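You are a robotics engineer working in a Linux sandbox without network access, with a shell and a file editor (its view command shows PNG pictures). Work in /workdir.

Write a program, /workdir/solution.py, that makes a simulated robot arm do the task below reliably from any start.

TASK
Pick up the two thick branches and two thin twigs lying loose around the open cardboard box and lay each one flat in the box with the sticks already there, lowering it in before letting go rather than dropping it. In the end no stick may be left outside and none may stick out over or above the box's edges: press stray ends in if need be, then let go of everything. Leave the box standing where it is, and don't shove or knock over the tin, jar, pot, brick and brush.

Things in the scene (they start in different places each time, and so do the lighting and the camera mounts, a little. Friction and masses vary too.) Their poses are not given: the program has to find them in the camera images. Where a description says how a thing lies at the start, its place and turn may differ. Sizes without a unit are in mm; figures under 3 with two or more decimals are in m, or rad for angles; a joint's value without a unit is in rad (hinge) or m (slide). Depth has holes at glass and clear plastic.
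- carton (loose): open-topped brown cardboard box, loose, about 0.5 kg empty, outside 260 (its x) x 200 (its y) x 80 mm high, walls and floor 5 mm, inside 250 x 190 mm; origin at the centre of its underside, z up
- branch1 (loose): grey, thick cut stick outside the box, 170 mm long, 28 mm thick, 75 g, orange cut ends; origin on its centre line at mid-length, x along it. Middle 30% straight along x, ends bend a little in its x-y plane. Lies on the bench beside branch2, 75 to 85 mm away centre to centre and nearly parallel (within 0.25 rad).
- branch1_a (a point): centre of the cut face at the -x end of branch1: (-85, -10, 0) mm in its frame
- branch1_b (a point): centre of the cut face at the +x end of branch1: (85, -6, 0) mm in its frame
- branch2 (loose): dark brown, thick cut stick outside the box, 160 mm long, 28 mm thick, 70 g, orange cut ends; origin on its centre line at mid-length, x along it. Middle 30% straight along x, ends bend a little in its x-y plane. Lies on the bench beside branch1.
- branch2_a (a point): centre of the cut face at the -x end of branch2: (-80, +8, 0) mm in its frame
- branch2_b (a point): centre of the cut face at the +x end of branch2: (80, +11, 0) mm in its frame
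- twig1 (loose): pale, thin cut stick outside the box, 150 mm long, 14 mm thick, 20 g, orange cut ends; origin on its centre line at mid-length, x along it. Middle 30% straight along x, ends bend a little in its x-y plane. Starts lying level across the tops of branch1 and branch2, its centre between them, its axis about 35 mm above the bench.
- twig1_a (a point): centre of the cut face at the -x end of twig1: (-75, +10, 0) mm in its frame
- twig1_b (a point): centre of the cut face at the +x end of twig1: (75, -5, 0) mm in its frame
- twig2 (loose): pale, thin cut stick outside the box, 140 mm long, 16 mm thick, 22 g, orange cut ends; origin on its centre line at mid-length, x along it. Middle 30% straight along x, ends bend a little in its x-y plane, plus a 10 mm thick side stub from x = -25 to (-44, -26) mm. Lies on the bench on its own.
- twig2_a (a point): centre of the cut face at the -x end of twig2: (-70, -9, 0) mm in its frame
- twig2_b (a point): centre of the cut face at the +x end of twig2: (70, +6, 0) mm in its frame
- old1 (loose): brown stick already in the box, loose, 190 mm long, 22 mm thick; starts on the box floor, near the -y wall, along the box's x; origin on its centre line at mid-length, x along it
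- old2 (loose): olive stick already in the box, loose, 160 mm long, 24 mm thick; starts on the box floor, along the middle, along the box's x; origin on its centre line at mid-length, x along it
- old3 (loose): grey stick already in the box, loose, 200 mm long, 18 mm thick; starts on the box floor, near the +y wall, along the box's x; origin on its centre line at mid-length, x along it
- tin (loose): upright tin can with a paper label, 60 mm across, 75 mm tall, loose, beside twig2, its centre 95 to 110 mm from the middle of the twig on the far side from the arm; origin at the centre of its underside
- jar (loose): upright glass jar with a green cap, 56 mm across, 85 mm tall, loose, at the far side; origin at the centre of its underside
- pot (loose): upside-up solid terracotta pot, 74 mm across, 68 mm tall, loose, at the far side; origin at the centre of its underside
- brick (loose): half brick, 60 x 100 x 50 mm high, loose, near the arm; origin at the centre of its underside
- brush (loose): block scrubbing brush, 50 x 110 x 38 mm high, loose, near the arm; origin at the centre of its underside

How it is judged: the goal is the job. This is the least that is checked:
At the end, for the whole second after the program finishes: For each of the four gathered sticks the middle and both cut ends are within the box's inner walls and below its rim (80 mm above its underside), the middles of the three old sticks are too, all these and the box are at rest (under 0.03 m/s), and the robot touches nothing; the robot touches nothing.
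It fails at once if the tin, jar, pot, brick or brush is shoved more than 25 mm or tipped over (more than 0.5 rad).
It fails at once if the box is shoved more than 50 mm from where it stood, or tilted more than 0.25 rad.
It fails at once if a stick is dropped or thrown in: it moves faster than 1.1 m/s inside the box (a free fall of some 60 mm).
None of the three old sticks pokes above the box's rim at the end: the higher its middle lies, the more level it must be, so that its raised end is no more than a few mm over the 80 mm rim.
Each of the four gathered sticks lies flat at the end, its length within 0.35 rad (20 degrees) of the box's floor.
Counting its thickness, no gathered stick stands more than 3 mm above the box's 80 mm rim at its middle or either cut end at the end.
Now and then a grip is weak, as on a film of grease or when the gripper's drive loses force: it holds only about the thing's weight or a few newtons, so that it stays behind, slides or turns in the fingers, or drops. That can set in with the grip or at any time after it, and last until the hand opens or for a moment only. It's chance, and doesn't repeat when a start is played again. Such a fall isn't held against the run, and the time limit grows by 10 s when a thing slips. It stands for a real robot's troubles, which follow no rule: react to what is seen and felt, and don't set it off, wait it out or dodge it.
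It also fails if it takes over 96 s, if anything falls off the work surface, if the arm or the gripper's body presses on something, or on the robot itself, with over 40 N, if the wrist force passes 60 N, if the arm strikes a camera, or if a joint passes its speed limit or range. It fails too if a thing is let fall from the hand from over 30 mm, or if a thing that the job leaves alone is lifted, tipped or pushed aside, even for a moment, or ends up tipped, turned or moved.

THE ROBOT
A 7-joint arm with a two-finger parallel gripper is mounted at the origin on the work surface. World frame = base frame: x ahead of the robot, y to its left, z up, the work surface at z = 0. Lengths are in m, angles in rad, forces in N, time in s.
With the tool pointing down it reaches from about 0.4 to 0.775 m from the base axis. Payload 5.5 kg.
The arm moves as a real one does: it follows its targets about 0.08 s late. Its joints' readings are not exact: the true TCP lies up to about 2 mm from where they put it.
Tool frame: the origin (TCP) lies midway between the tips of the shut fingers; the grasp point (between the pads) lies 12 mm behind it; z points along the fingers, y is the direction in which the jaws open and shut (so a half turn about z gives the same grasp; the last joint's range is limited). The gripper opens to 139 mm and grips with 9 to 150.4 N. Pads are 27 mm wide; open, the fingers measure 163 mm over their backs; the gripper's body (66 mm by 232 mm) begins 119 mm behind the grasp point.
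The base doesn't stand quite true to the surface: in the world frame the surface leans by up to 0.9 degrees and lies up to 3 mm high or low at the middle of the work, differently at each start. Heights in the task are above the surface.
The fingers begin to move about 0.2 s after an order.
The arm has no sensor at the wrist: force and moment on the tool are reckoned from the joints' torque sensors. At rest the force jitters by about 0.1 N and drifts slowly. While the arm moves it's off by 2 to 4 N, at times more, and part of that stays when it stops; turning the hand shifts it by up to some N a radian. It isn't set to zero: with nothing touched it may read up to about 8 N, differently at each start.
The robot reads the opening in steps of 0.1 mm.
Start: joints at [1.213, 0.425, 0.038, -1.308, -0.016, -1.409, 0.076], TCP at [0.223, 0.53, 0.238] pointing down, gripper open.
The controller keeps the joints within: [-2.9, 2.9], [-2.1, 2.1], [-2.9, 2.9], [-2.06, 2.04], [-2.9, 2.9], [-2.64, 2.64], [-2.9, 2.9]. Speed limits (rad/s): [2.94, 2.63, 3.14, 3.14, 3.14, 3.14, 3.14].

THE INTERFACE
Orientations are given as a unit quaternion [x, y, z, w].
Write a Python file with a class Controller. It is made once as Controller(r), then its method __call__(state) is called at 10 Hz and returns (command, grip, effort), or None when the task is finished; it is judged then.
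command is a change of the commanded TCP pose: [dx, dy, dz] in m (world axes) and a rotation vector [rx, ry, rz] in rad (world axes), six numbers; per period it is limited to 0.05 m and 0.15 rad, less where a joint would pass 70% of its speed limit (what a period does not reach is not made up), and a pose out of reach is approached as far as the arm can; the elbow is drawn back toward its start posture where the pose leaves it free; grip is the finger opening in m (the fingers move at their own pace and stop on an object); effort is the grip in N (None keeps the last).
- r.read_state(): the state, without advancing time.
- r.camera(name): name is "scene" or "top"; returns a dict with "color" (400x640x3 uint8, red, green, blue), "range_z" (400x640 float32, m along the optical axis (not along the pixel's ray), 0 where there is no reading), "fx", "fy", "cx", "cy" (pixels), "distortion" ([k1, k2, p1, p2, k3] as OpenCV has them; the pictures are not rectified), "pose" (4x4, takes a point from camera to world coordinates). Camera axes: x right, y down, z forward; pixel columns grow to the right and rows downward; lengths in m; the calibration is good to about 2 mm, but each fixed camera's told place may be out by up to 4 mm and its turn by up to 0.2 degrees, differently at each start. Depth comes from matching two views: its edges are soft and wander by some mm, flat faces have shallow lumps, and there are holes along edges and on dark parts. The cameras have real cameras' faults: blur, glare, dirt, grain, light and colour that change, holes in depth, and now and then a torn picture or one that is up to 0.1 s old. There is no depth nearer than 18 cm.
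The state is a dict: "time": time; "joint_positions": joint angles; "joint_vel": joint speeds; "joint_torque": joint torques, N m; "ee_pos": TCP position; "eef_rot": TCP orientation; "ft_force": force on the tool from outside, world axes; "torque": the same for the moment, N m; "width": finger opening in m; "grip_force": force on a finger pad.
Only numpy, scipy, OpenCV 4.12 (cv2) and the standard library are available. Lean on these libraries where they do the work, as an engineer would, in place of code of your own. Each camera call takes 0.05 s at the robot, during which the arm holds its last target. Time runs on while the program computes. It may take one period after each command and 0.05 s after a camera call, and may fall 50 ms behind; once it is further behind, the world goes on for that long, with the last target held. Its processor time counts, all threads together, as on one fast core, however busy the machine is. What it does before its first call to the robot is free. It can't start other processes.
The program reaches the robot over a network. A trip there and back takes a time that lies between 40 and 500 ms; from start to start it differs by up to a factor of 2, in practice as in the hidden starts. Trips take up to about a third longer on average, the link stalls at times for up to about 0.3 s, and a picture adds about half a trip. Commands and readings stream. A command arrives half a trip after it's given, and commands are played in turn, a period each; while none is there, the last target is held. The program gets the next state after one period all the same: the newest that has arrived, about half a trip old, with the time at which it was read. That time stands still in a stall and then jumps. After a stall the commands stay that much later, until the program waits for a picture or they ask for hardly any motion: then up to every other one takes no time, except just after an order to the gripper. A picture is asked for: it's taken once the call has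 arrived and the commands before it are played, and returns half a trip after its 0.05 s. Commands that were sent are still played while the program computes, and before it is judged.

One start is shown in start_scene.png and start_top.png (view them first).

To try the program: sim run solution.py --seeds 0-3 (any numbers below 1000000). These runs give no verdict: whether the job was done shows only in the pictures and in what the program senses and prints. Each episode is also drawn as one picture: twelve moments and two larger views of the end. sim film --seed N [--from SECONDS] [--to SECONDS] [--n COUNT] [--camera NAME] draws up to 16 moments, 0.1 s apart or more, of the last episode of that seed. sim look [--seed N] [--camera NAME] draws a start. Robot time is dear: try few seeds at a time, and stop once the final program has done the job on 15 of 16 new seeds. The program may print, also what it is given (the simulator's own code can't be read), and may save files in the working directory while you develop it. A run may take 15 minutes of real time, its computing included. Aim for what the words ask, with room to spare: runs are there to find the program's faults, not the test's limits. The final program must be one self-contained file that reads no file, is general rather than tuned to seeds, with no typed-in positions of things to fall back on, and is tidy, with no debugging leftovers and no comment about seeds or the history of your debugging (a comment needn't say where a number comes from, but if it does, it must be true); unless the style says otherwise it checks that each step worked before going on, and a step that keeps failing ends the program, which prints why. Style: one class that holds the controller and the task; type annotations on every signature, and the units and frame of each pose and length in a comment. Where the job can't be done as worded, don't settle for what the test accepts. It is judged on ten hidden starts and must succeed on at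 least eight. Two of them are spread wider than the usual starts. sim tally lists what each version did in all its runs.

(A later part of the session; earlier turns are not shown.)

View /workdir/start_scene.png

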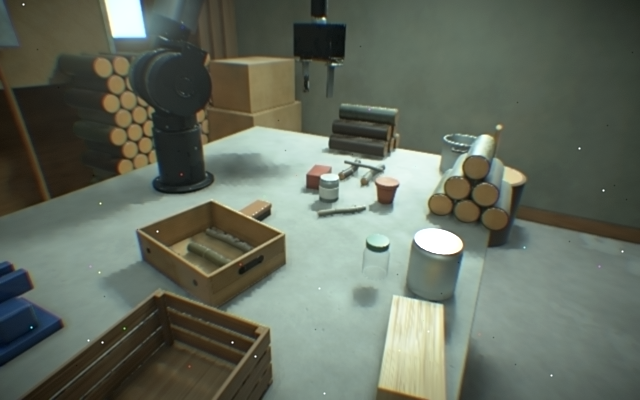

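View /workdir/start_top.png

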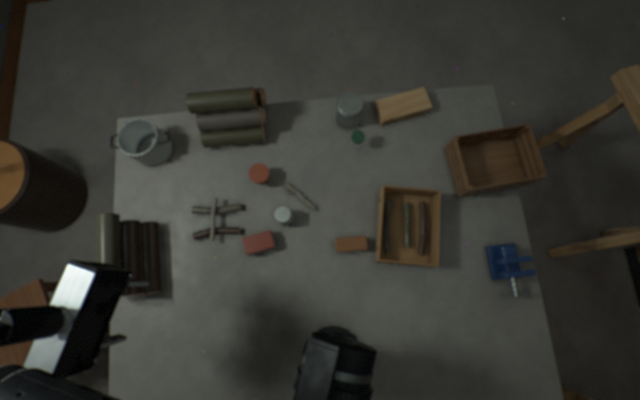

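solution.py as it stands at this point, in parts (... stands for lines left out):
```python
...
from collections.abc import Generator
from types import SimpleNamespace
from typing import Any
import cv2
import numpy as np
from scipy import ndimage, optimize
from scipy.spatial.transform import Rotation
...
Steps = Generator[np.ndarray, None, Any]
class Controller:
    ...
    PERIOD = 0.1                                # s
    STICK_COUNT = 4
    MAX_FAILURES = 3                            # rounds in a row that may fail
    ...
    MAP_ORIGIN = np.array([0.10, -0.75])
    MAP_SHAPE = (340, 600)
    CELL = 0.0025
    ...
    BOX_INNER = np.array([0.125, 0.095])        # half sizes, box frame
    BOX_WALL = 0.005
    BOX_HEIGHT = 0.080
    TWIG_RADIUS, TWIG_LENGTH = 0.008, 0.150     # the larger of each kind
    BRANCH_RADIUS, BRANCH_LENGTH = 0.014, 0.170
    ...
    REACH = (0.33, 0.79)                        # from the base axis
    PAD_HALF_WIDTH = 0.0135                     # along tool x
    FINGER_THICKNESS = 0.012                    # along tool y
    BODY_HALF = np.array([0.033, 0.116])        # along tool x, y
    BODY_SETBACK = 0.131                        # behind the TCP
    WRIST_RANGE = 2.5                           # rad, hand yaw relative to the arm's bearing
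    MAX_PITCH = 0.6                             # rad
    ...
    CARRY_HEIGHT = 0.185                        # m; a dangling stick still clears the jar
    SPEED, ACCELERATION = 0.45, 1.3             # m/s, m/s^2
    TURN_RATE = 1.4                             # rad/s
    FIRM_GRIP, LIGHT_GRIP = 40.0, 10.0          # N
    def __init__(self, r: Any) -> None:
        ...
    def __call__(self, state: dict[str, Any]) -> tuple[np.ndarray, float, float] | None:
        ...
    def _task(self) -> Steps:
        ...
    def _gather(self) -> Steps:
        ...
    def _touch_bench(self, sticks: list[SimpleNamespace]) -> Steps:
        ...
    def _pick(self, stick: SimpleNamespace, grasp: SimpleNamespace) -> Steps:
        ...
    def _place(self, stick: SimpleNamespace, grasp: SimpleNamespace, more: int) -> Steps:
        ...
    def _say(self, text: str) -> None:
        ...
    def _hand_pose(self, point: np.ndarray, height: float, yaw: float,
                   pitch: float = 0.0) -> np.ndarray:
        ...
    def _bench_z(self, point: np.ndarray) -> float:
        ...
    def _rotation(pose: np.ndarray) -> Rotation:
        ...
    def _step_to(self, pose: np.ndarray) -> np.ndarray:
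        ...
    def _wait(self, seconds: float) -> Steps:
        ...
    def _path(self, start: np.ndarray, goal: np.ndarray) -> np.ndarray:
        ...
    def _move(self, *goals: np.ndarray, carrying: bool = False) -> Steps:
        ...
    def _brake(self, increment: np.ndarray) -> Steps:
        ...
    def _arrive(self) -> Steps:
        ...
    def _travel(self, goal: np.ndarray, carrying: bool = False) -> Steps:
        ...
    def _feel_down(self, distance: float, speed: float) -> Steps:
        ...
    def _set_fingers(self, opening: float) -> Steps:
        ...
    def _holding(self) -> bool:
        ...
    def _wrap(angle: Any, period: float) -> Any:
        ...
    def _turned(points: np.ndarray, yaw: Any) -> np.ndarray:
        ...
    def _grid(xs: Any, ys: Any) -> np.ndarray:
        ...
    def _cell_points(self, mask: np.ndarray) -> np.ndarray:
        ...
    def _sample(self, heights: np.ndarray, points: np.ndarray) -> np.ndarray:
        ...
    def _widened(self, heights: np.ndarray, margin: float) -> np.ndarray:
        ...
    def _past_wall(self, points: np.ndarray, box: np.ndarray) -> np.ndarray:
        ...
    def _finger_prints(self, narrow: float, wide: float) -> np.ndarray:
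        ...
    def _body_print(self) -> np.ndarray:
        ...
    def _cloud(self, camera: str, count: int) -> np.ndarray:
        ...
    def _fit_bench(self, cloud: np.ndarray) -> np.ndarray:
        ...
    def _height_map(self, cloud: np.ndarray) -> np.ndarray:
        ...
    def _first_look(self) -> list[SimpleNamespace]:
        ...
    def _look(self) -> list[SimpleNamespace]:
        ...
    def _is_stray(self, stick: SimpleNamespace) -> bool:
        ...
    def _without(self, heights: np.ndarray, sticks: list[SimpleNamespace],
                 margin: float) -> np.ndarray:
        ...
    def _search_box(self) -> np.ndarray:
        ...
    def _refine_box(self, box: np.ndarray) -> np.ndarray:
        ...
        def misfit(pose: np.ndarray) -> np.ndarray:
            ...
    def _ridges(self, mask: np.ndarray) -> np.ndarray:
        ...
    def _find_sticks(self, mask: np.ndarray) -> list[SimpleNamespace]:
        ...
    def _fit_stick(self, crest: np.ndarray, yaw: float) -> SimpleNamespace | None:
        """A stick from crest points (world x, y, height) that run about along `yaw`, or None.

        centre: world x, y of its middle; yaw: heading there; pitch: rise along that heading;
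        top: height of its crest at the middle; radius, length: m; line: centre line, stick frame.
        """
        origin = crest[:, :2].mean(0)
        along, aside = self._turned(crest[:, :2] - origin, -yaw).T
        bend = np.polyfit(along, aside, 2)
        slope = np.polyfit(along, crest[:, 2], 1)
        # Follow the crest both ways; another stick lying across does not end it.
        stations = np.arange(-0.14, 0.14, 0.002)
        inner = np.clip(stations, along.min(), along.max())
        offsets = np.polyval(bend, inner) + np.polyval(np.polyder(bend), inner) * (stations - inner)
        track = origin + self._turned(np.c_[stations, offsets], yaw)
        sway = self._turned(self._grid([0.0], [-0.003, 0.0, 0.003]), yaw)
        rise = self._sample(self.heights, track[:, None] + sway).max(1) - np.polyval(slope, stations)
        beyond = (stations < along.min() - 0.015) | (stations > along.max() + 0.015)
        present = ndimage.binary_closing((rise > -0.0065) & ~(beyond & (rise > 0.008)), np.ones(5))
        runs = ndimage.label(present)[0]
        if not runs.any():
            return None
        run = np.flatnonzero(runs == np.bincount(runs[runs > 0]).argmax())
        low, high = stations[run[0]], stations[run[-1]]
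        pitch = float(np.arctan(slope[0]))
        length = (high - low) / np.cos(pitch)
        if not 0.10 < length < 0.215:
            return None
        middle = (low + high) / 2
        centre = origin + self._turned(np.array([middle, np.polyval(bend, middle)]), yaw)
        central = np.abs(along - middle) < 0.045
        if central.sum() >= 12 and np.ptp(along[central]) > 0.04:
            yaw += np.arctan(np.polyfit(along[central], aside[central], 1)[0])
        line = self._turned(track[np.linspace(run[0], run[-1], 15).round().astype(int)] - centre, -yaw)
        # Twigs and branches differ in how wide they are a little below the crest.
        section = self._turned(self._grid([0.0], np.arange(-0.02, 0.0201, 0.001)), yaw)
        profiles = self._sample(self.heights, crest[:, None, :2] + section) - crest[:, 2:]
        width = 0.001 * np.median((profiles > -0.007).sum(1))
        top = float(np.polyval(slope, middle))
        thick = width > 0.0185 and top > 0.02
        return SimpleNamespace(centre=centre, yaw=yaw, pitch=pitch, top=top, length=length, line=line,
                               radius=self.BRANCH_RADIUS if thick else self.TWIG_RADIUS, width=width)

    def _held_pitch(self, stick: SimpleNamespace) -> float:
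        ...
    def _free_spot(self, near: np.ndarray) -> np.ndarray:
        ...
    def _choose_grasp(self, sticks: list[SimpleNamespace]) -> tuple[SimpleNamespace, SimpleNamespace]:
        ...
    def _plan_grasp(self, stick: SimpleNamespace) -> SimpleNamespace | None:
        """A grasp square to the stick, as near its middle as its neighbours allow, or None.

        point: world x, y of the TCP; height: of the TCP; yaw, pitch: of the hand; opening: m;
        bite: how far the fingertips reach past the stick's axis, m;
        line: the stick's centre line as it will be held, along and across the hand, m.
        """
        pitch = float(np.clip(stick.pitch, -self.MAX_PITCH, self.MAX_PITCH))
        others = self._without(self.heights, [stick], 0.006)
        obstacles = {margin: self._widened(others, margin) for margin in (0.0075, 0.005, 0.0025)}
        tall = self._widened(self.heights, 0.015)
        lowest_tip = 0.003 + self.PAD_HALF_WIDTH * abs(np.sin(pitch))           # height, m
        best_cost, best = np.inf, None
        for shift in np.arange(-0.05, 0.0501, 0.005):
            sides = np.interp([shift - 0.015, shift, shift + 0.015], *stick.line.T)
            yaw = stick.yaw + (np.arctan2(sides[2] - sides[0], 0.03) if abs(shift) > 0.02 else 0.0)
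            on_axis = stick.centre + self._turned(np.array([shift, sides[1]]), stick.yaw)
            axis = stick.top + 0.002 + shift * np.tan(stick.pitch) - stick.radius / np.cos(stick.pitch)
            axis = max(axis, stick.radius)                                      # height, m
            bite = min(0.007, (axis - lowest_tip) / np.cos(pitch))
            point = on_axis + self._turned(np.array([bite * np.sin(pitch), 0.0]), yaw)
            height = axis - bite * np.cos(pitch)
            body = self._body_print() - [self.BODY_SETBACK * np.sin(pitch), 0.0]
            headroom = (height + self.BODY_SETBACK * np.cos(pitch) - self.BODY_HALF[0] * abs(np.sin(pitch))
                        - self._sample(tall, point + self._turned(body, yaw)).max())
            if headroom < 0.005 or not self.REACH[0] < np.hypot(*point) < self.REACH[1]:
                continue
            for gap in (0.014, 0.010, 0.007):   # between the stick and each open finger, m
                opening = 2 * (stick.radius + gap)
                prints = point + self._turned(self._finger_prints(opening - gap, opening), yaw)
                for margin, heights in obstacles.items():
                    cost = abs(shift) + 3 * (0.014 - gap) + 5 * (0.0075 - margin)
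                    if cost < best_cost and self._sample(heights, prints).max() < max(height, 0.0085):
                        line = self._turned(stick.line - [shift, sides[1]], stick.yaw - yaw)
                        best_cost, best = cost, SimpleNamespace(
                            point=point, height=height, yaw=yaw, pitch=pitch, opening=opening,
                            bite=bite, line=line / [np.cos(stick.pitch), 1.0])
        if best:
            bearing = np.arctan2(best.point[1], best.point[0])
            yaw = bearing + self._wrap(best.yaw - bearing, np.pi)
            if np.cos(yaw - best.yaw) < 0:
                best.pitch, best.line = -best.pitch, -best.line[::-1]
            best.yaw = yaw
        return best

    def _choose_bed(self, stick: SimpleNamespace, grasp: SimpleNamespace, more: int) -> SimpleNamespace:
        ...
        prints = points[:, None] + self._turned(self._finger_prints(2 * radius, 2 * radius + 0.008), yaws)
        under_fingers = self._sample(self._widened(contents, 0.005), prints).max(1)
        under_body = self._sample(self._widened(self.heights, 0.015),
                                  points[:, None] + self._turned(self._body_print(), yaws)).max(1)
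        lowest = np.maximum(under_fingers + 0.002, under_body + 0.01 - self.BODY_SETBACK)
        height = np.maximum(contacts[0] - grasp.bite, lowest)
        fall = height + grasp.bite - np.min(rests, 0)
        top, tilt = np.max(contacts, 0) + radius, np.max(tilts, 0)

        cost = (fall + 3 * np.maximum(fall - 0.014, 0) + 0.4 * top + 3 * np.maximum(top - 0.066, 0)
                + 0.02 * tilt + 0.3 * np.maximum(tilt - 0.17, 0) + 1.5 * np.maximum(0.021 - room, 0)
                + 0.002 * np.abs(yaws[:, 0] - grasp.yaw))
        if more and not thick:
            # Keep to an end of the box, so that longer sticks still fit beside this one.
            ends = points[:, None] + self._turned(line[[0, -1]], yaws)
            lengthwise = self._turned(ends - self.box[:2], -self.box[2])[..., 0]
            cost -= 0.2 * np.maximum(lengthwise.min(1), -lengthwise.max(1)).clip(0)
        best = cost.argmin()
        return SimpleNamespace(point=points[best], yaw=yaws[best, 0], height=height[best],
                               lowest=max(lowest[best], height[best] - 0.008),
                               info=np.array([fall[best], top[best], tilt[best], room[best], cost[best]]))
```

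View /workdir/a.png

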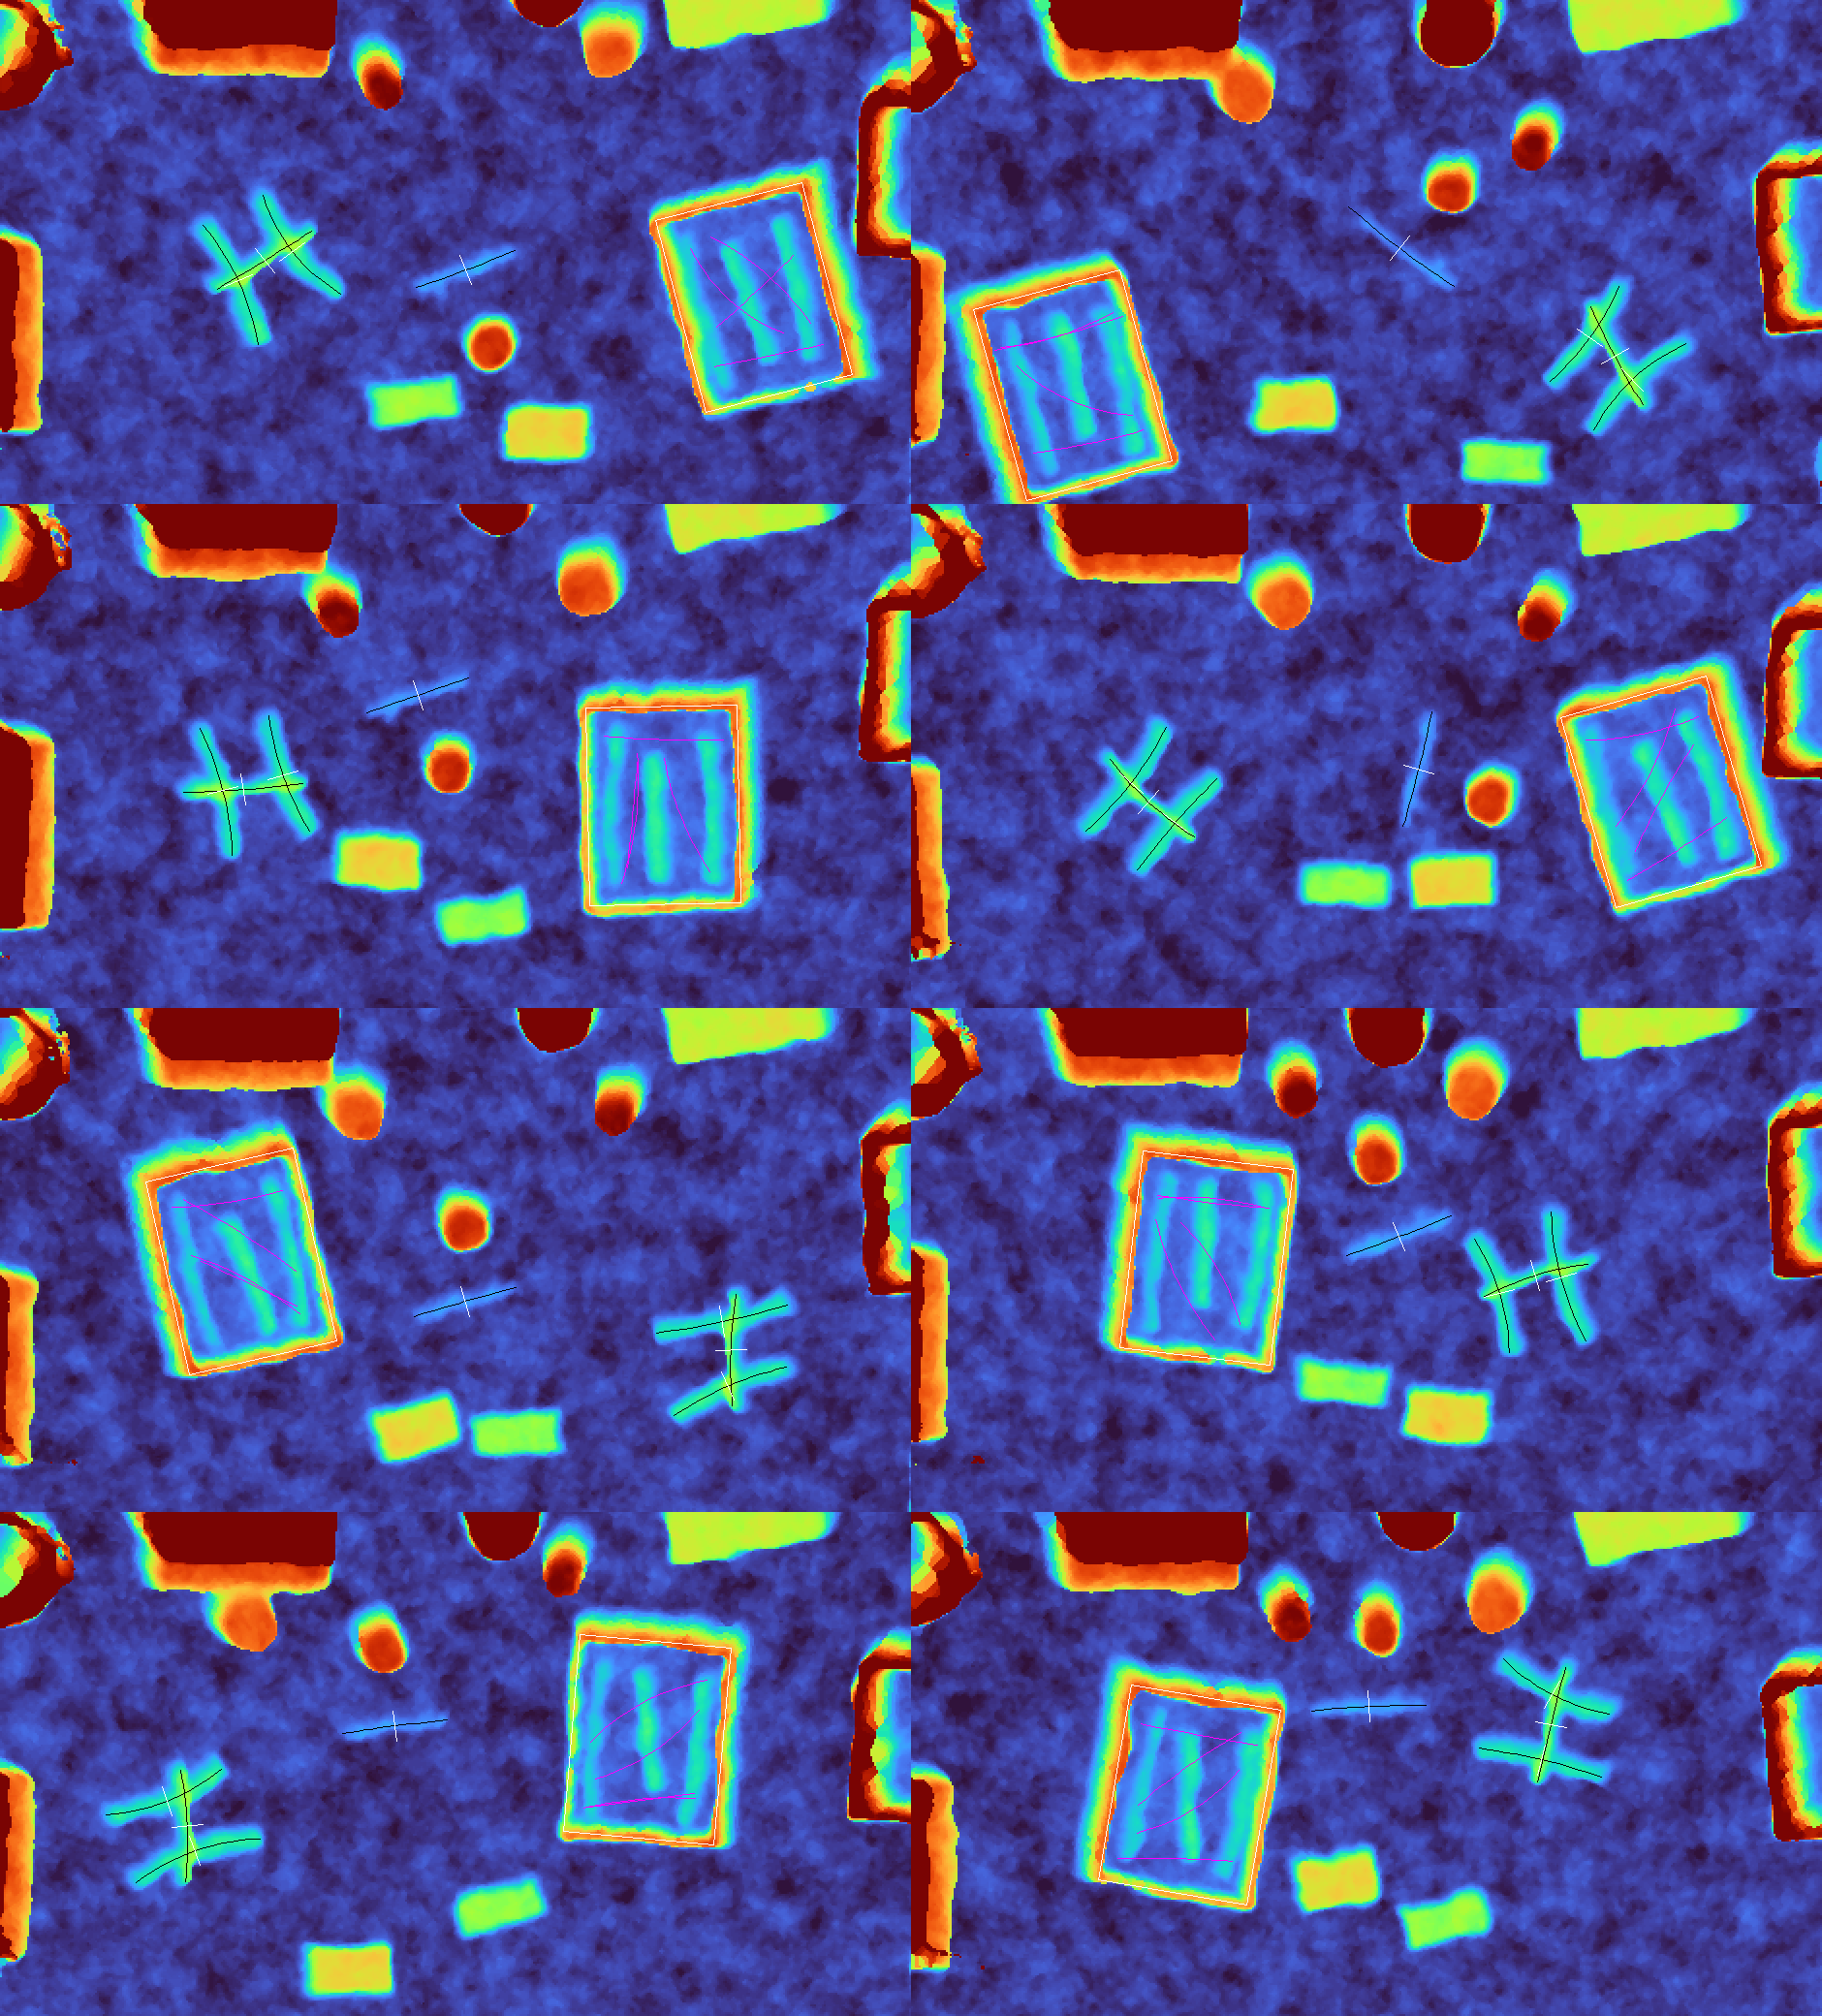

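```bash
cd /workdir; python3 - <<'E'
s=open('solution.py').read()
def rep(a,b):
    global s
    assert s.count(a)==1,a
    s=s.replace(a,b)
rep("""        present = ndimage.binary_closing((rise > -0.0065) & ~(beyond & (rise > 0.008)), np.ones(5))
""","""        dip = min(0.0065, 0.36 * np.median(crest[:, 2]))                        # m
        present = ndimage.binary_closing((rise > -dip) & ~(beyond & (rise > 0.008)), np.ones(4))
""")
rep("""        thick = width > 0.0185 and top > 0.02
""","""        thick = width > 0.0165 and top > 0.02
        # Depth is blurred, which lowers a crest by a share of how far it stands out.
        top -= (0.07 if thick else 0.25) * np.median(profiles[:, [0, -1]])
""")
rep("axis = stick.top + 0.002 + shift","axis = stick.top + shift")
rep("bite = min(0.007,","bite = min(0.006,")
rep("top, tilt = np.max(contacts, 0) + radius, np.max(tilts, 0)","top, tilt = np.max(contacts, 0) + radius, np.max(tilts, 0)\n        stack = np.mean(rests, 0) + radius")
rep("3 * np.maximum(fall - 0.014, 0) + 0.4 * top + 3 * np.maximum(top - 0.066, 0)","3 * np.maximum(fall - 0.017, 0) + 0.6 * stack + 3 * np.maximum(top - 0.062, 0)")
rep("""        best = cost.argmin()
""","""        if more and thick:
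            # Keep in line with the old sticks, so that the next one can lie beside this one.
            cost += 0.05 * np.maximum(np.abs(self._wrap(yaws[:, 0] - self.box[2], np.pi)) - 0.15, 0)
        best = cost.argmin()
""")
open('solution.py','w').write(s)
E
OMP_NUM_THREADS=1 python3 off.py
cat > dev_tail.py <<'E'

import pickle as _p, os as _os
_Base = Controller
class _Rec:
    def __init__(s, r, c): s.r=r; s.c=c
    def camera(s, n):
        f=s.r.camera(n); s.c._dump(('pic',n,f,s.c.state,s.c.pose.copy())); return f
    def read_state(s): return s.r.read_state()
class Controller(_Base):
    def __init__(s, r):
        n=0
        while _os.path.exists(f'/workdir/data/r{n}.pkl'): n+=1
        s._f=open(f'/workdir/data/r{n}.pkl','wb'); print('log',n)
        super().__init__(_Rec(r,s))
    def _dump(s,x): _p.dump(x,s._f); s._f.flush()
    def __call__(s, st):
        o=super().__call__(st); s._dump(('st',st,s.pose.copy(),s.opening,s.effort)); return o
    def _say(s,t): s._dump(('say',t)); super()._say(t)
    def _look(s):
        o=super()._look(); s._dump(('look',s.heights,s.box,o,s.backdrop)); return o
    def _first_look(s):
        o=super()._first_look(); s._dump(('look',s.heights,s.box,o,s.backdrop)); return o
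    def _choose_grasp(s,a):
        k,g=super()._choose_grasp(a); s._dump(('grasp',k,g))
        s._say('grasp r %.3f top %.3f len %.3f pitch %.2f shift %.3f h %.3f open %.3f'%(k.radius,k.top,k.length,k.pitch,np.linalg.norm(g.point-k.centre),g.height,g.opening)); return k,g
    def _choose_bed(s,k,g,*a):
        b=super()._choose_bed(k,g,*a); s._dump(('bed',k,g,b))
        s._say('bed w %.4f at %s %.0f deg h %.3f low %.3f %s'%(2*k.radius,np.round(s._turned(b.point-s.box[:2],-s.box[2]),3),np.degrees(s._wrap(b.yaw-s.box[2],np.pi)),b.height,b.lowest,np.round(getattr(b,'info',0),3))); return b
E
cat > go.sh <<'E'
cat solution.py dev_tail.py > dev.py; sim run dev.py --seeds $1
E
sh go.sh 0
```

```text
0 box [ 0.49  -0.374  0.255] t 0.32 spot [0.562 0.055]
   top 0.040 len 0.142 w 0.013 pitch -0.00 r 0.008 shift 0.000 open 0.044 h 0.026 bed [-0.078  0.   ] -87 [0.002 0.04  0.011 0.019 0.014] 0.01 0.12
   top 0.028 len 0.170 w 0.023 pitch -0.04 r 0.014 shift 0.010 open 0.056 h 0.009 bed [0.018 0.004] 6 [0.002 0.055 0.011 0.014 0.045] 0.01 0.08
   top 0.028 len 0.162 w 0.023 pitch -0.01 r 0.014 shift 0.000 open 0.056 h 0.008 bed [ 0.024 -0.048] 1 [0.002 0.054 0.013 0.015 0.044] 0.01 0.08
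   top 0.016 len 0.132 w 0.022 pitch -0.01 r 0.008 shift 0.000 open 0.044 h 0.003 bed [0.006 0.048] 11 [0.012 0.054 0.139 0.021 0.044] 0.01 0.12
1 box [0.377 0.39  0.269] t 0.29 spot [ 0.48  -0.142]
   top 0.042 len 0.144 w 0.015 pitch -0.00 r 0.008 shift 0.000 open 0.044 h 0.028 bed [-0.078  0.   ] -87 [0.005 0.042 0.063 0.019 0.019] 0.01 0.11
   top 0.029 len 0.152 w 0.018 pitch -0.01 r 0.014 shift 0.005 open 0.056 h 0.009 bed [0.018 0.048] 1 [0.003 0.054 0.076 0.017 0.042] 0.01 0.08
   top 0.028 len 0.162 w 0.019 pitch 0.00 r 0.014 shift 0.020 open 0.056 h 0.008 bed [ 0.006 -0.04 ] -4 [0.004 0.055 0.05  0.014 0.047] 0.01 0.08
   top 0.013 len 0.148 w 0.021 pitch -0.02 r 0.008 shift 0.000 open 0.044 h 0.003 bed [0.018 0.004] 1 [0.006 0.046 0.032 0.032 0.033] 0.01 0.12
2 box [ 0.485 -0.257  0.02 ] t 0.31 spot [0.503 0.105]
   top 0.038 len 0.154 w 0.015 pitch -0.07 r 0.008 shift 0.005 open 0.044 h 0.024 bed [ 0.078 -0.004] -89 [0.004 0.042 0.003 0.019 0.016] 0.01 0.12
   top 0.027 len 0.158 w 0.023 pitch -0.05 r 0.014 shift 0.015 open 0.056 h 0.008 bed [-0.036  0.02 ] 8 [0.003 0.061 0.037 0.019 0.041] 0.01 0.08
   top 0.026 len 0.168 w 0.019 pitch -0.02 r 0.014 shift 0.000 open 0.056 h 0.008 bed [-0.024 -0.032] 13 [0.006 0.053 0.066 0.013 0.051] 0.01 0.09
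   top 0.014 len 0.134 w 0.022 pitch 0.01 r 0.008 shift 0.000 open 0.044 h 0.003 bed [-0.018 -0.028] 13 [0.    0.062 0.014 0.032 0.041] 0.01 0.13
3 box [ 0.502 -0.369  0.283] t 0.32 spot [0.495 0.073]
   top 0.040 len 0.148 w 0.012 pitch 0.02 r 0.008 shift 0.000 open 0.044 h 0.026 bed [0.078 0.   ] 88 [0.004 0.044 0.011 0.019 0.019] 0.01 0.15
   top 0.028 len 0.156 w 0.022 pitch 0.03 r 0.014 shift 0.000 open 0.056 h 0.008 bed [-0.024  0.044] 0 [0.012 0.043 0.062 0.016 0.046] 0.01 0.09
   top 0.027 len 0.170 w 0.021 pitch -0.00 r 0.014 shift 0.000 open 0.056 h 0.008 bed [-0.018 -0.04 ] 16 [0.001 0.062 0.037 0.02  0.046] 0.01 0.08
   top 0.015 len 0.146 w 0.020 pitch 0.00 r 0.008 shift 0.000 open 0.044 h 0.003 bed [-0.018  0.04 ] -10 [0.001 0.057 0.012 0.029 0.036] 0.01 0.13
4 box [0.547 0.288 0.221] t 0.32 spot [ 0.483 -0.135]
   top 0.041 len 0.144 w 0.013 pitch -0.03 r 0.008 shift 0.000 open 0.044 h 0.027 bed [0.078 0.   ] 88 [0.004 0.042 0.067 0.019 0.018] 0.01 0.13
   top 0.029 len 0.158 w 0.021 pitch -0.02 r 0.014 shift 0.020 open 0.056 h 0.010 bed [-0.042  0.044] 1 [0.002 0.055 0.044 0.018 0.039] 0.01 0.08
   top 0.027 len 0.172 w 0.019 pitch -0.01 r 0.014 shift 0.000 open 0.056 h 0.008 bed [-0.024 -0.024] 1 [0.001 0.057 0.034 0.016 0.046] 0.01 0.08
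   top 0.015 len 0.130 w 0.021 pitch -0.01 r 0.008 shift 0.000 open 0.044 h 0.003 bed [-0.018  0.04 ] -4 [0.001 0.061 0.007 0.03  0.04 ] 0.01 0.12
5 box [ 0.551  0.218 -0.121] t 0.30 spot [ 0.535 -0.068]
   top 0.040 len 0.140 w 0.013 pitch 0.01 r 0.008 shift 0.000 open 0.044 h 0.026 bed [-0.072  0.   ] -89 [0.006 0.043 0.067 0.02  0.018] 0.01 0.12
   top 0.028 len 0.152 w 0.021 pitch -0.01 r 0.014 shift 0.000 open 0.056 h 0.008 bed [0.024 0.048] -6 [0.004 0.058 0.083 0.014 0.047] 0.01 0.08
   top 0.027 len 0.172 w 0.022 pitch -0.02 r 0.014 shift 0.000 open 0.056 h 0.008 bed [ 0.018 -0.012] 30 [0.001 0.057 0.029 0.021 0.054] 0.01 0.08
   top 0.016 len 0.140 w 0.024 pitch -0.00 r 0.008 shift 0.000 open 0.044 h 0.003 bed [-0.078  0.   ] 86 [0.002 0.061 0.038 0.02  0.04 ] 0.01 0.12
6 box [ 0.58  -0.236 -0.086] t 0.30 spot [0.508 0.16 ]
   top 0.041 len 0.144 w 0.014 pitch -0.01 r 0.008 shift 0.005 open 0.044 h 0.027 bed [-0.078  0.004] 87 [0.006 0.04  0.031 0.02  0.019] 0.01 0.11
   top 0.029 len 0.160 w 0.020 pitch 0.04 r 0.014 shift 0.025 open 0.056 h 0.008 bed [ 0.042 -0.04 ] -1 [0.008 0.053 0.118 0.021 0.041] 0.01 0.07
   top 0.029 len 0.170 w 0.022 pitch 0.01 r 0.014 shift 0.000 open 0.056 h 0.009 bed [0.024 0.016] -1 [0.003 0.059 0.068 0.015 0.05 ] 0.01 0.07
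   top 0.014 len 0.132 w 0.023 pitch -0.01 r 0.008 shift 0.000 open 0.044 h 0.003 bed [ 0.018 -0.048] 5 [0.    0.061 0.    0.022 0.04 ] 0.01 0.11
7 box [ 0.509  0.24  -0.172] t 0.30 spot [ 0.57  -0.073]
   top 0.041 len 0.152 w 0.014 pitch -0.02 r 0.008 shift 0.000 open 0.044 h 0.027 bed [0.078 0.   ] -87 [0.004 0.044 0.069 0.019 0.019] 0.01 0.12
   top 0.027 len 0.154 w 0.022 pitch -0.02 r 0.014 shift 0.000 open 0.056 h 0.008 bed [-0.024  0.048] 0 [0.    0.058 0.131 0.016 0.041] 0.01 0.08
   top 0.027 len 0.162 w 0.021 pitch -0.00 r 0.014 shift 0.000 open 0.056 h 0.008 bed [-0.024 -0.016] 0 [0.001 0.058 0.025 0.016 0.047] 0.01 0.08
   top 0.015 len 0.146 w 0.022 pitch 0.01 r 0.008 shift 0.000 open 0.044 h 0.003 bed [-0.012  0.044] 0 [0.    0.063 0.006 0.027 0.042] 0.01 0.12
seed 0: stopped at 93.02 s: the program stopped with an error, or used up its computing time (93.02 s, 0.34 s of it while the program computed)
  peaks (forces smoothed over 0.04 s; joint_speed as a share of its limit): {'wrist_N': 41.14, 'joint_speed': 0.39}
  printed:
    Traceback (most recent call last):
      File "/workdir/dev.py", line 724, in __call__
        o=super().__call__(st); s._dump(('st',st,s.pose.copy(),s.opening,s.effort)); return o
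      File "/workdir/dev.py", line 79, in __call__
        return next(self.steps), self.opening, self.effort
               ~~~~^^^^^^^^^^^^
      File "/workdir/dev.py", line 87, in _task
        yield from self._gather()
      File "/workdir/dev.py", line 103, in _gather
        before, strays = len(strays), self._look()
                                      ~~~~~~~~~~^^
      File "/workdir/dev.py", line 727, in _look
        o=super()._look(); s._dump(('look',s.heights,s.box,o,s.backdrop)); return o
                           ~~~~~~~^^^^^^^^^^^^^^^^^^^^^^^^^^^^^^^^^^^^^^^
      File "/workdir/dev.py", line 722, in _dump
        def _dump(s,x): _p.dump(x,s._f); s._f.flush()
                        ~~~~~~~^^^^^^^^
    OSError: [Errno 27] File too large
    log 0
    [  7.0 s] bench touched -2.9 mm from where it was seen
    [  7.0 s] grasp r 0.008 top 0.042 len 0.144 pitch 0.00 shift 0.000 h 0.028 open 0.044
    [ 10.0 s] the fingers met something on the way down
    [ 10.7 s] the fingers closed to 1 mm: not a stick
    [ 13.8 s] 4 stray stick(s) left
    [ 13.8 s] grasp r 0.008 top 0.041 len 0.144 pitch 0.00 shift 0.000 h 0.027 open 0.044
    [ 18.5 s] bed w 0.0132 at [-0.078  0.   ] -87 deg h 0.029 low 0.029 [0.003 0.04  0.062 0.02  0.015]
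    [ 23.8 s] set down: touched False
    [ 28.1 s] 5 stray stick(s) left
    [ 28.1 s] grasp r 0.014 top 0.028 len 0.170 pitch 0.00 shift 0.000 h 0.008 open 0.056
    [ 32.8 s] bed w 0.0274 at [0.018 0.016] -4 deg h 0.040 low 0.032 [0.004 0.06  0.057 0.021 0.039]
    [ 38.2 s] set down: touched True
    [ 42.1 s] 4 stray stick(s) left
    [ 42.1 s] grasp r 0.008 top 0.041 len 0.178 pitch -0.03 shift 0.025 h 0.028 open 0.044
    [ 46.8 s] the fingers met something on the way down
    [ 47.8 s] the fingers closed to 0 mm: not a stick
    [ 52.0 s] 4 stray stick(s) left
    [ 52.0 s] grasp r 0.008 top 0.041 len 0.176 pitch -0.04 shift 0.025 h 0.028 open 0.044
    [ 56.9 s] the fingers met something on the way down
    [ 57.8 s] bed w 0.0118 at [ 0.072 -0.024] 83 deg h 0.028 low 0.020 [0.001 0.041 0.047 0.02  0.013]
    [ 60.2 s] the stick slipped out over the box
    [ 63.9 s] 4 stray stick(s) left
    [ 63.9 s] grasp r 0.008 top 0.041 len 0.164 pitch -0.08 shift 0.005 h 0.027 open 0.044
    [ 70.0 s] bed w 0.0133 at [-0.078 -0.004] 88 deg h 0.026 low 0.026 [0.002 0.04  0.025 0.02  0.014]
    [ 73.8 s] set down: touched True
    [ 77.8 s] 4 stray stick(s) left
    [ 77.8 s] grasp r 0.014 top 0.028 len 0.158 pitch -0.00 shift 0.000 h 0.008 open 0.056
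    [ 82.8 s] bed w 0.0274 at [-0.006 -0.028] -9 deg h 0.030 low 0.030 [0.001 0.051 0.027 0.031 0.032]
    [ 88.2 s] set down: touched False
seed 0 drawn, picture: /workdir/pics/film_11_0.png
1 run
```

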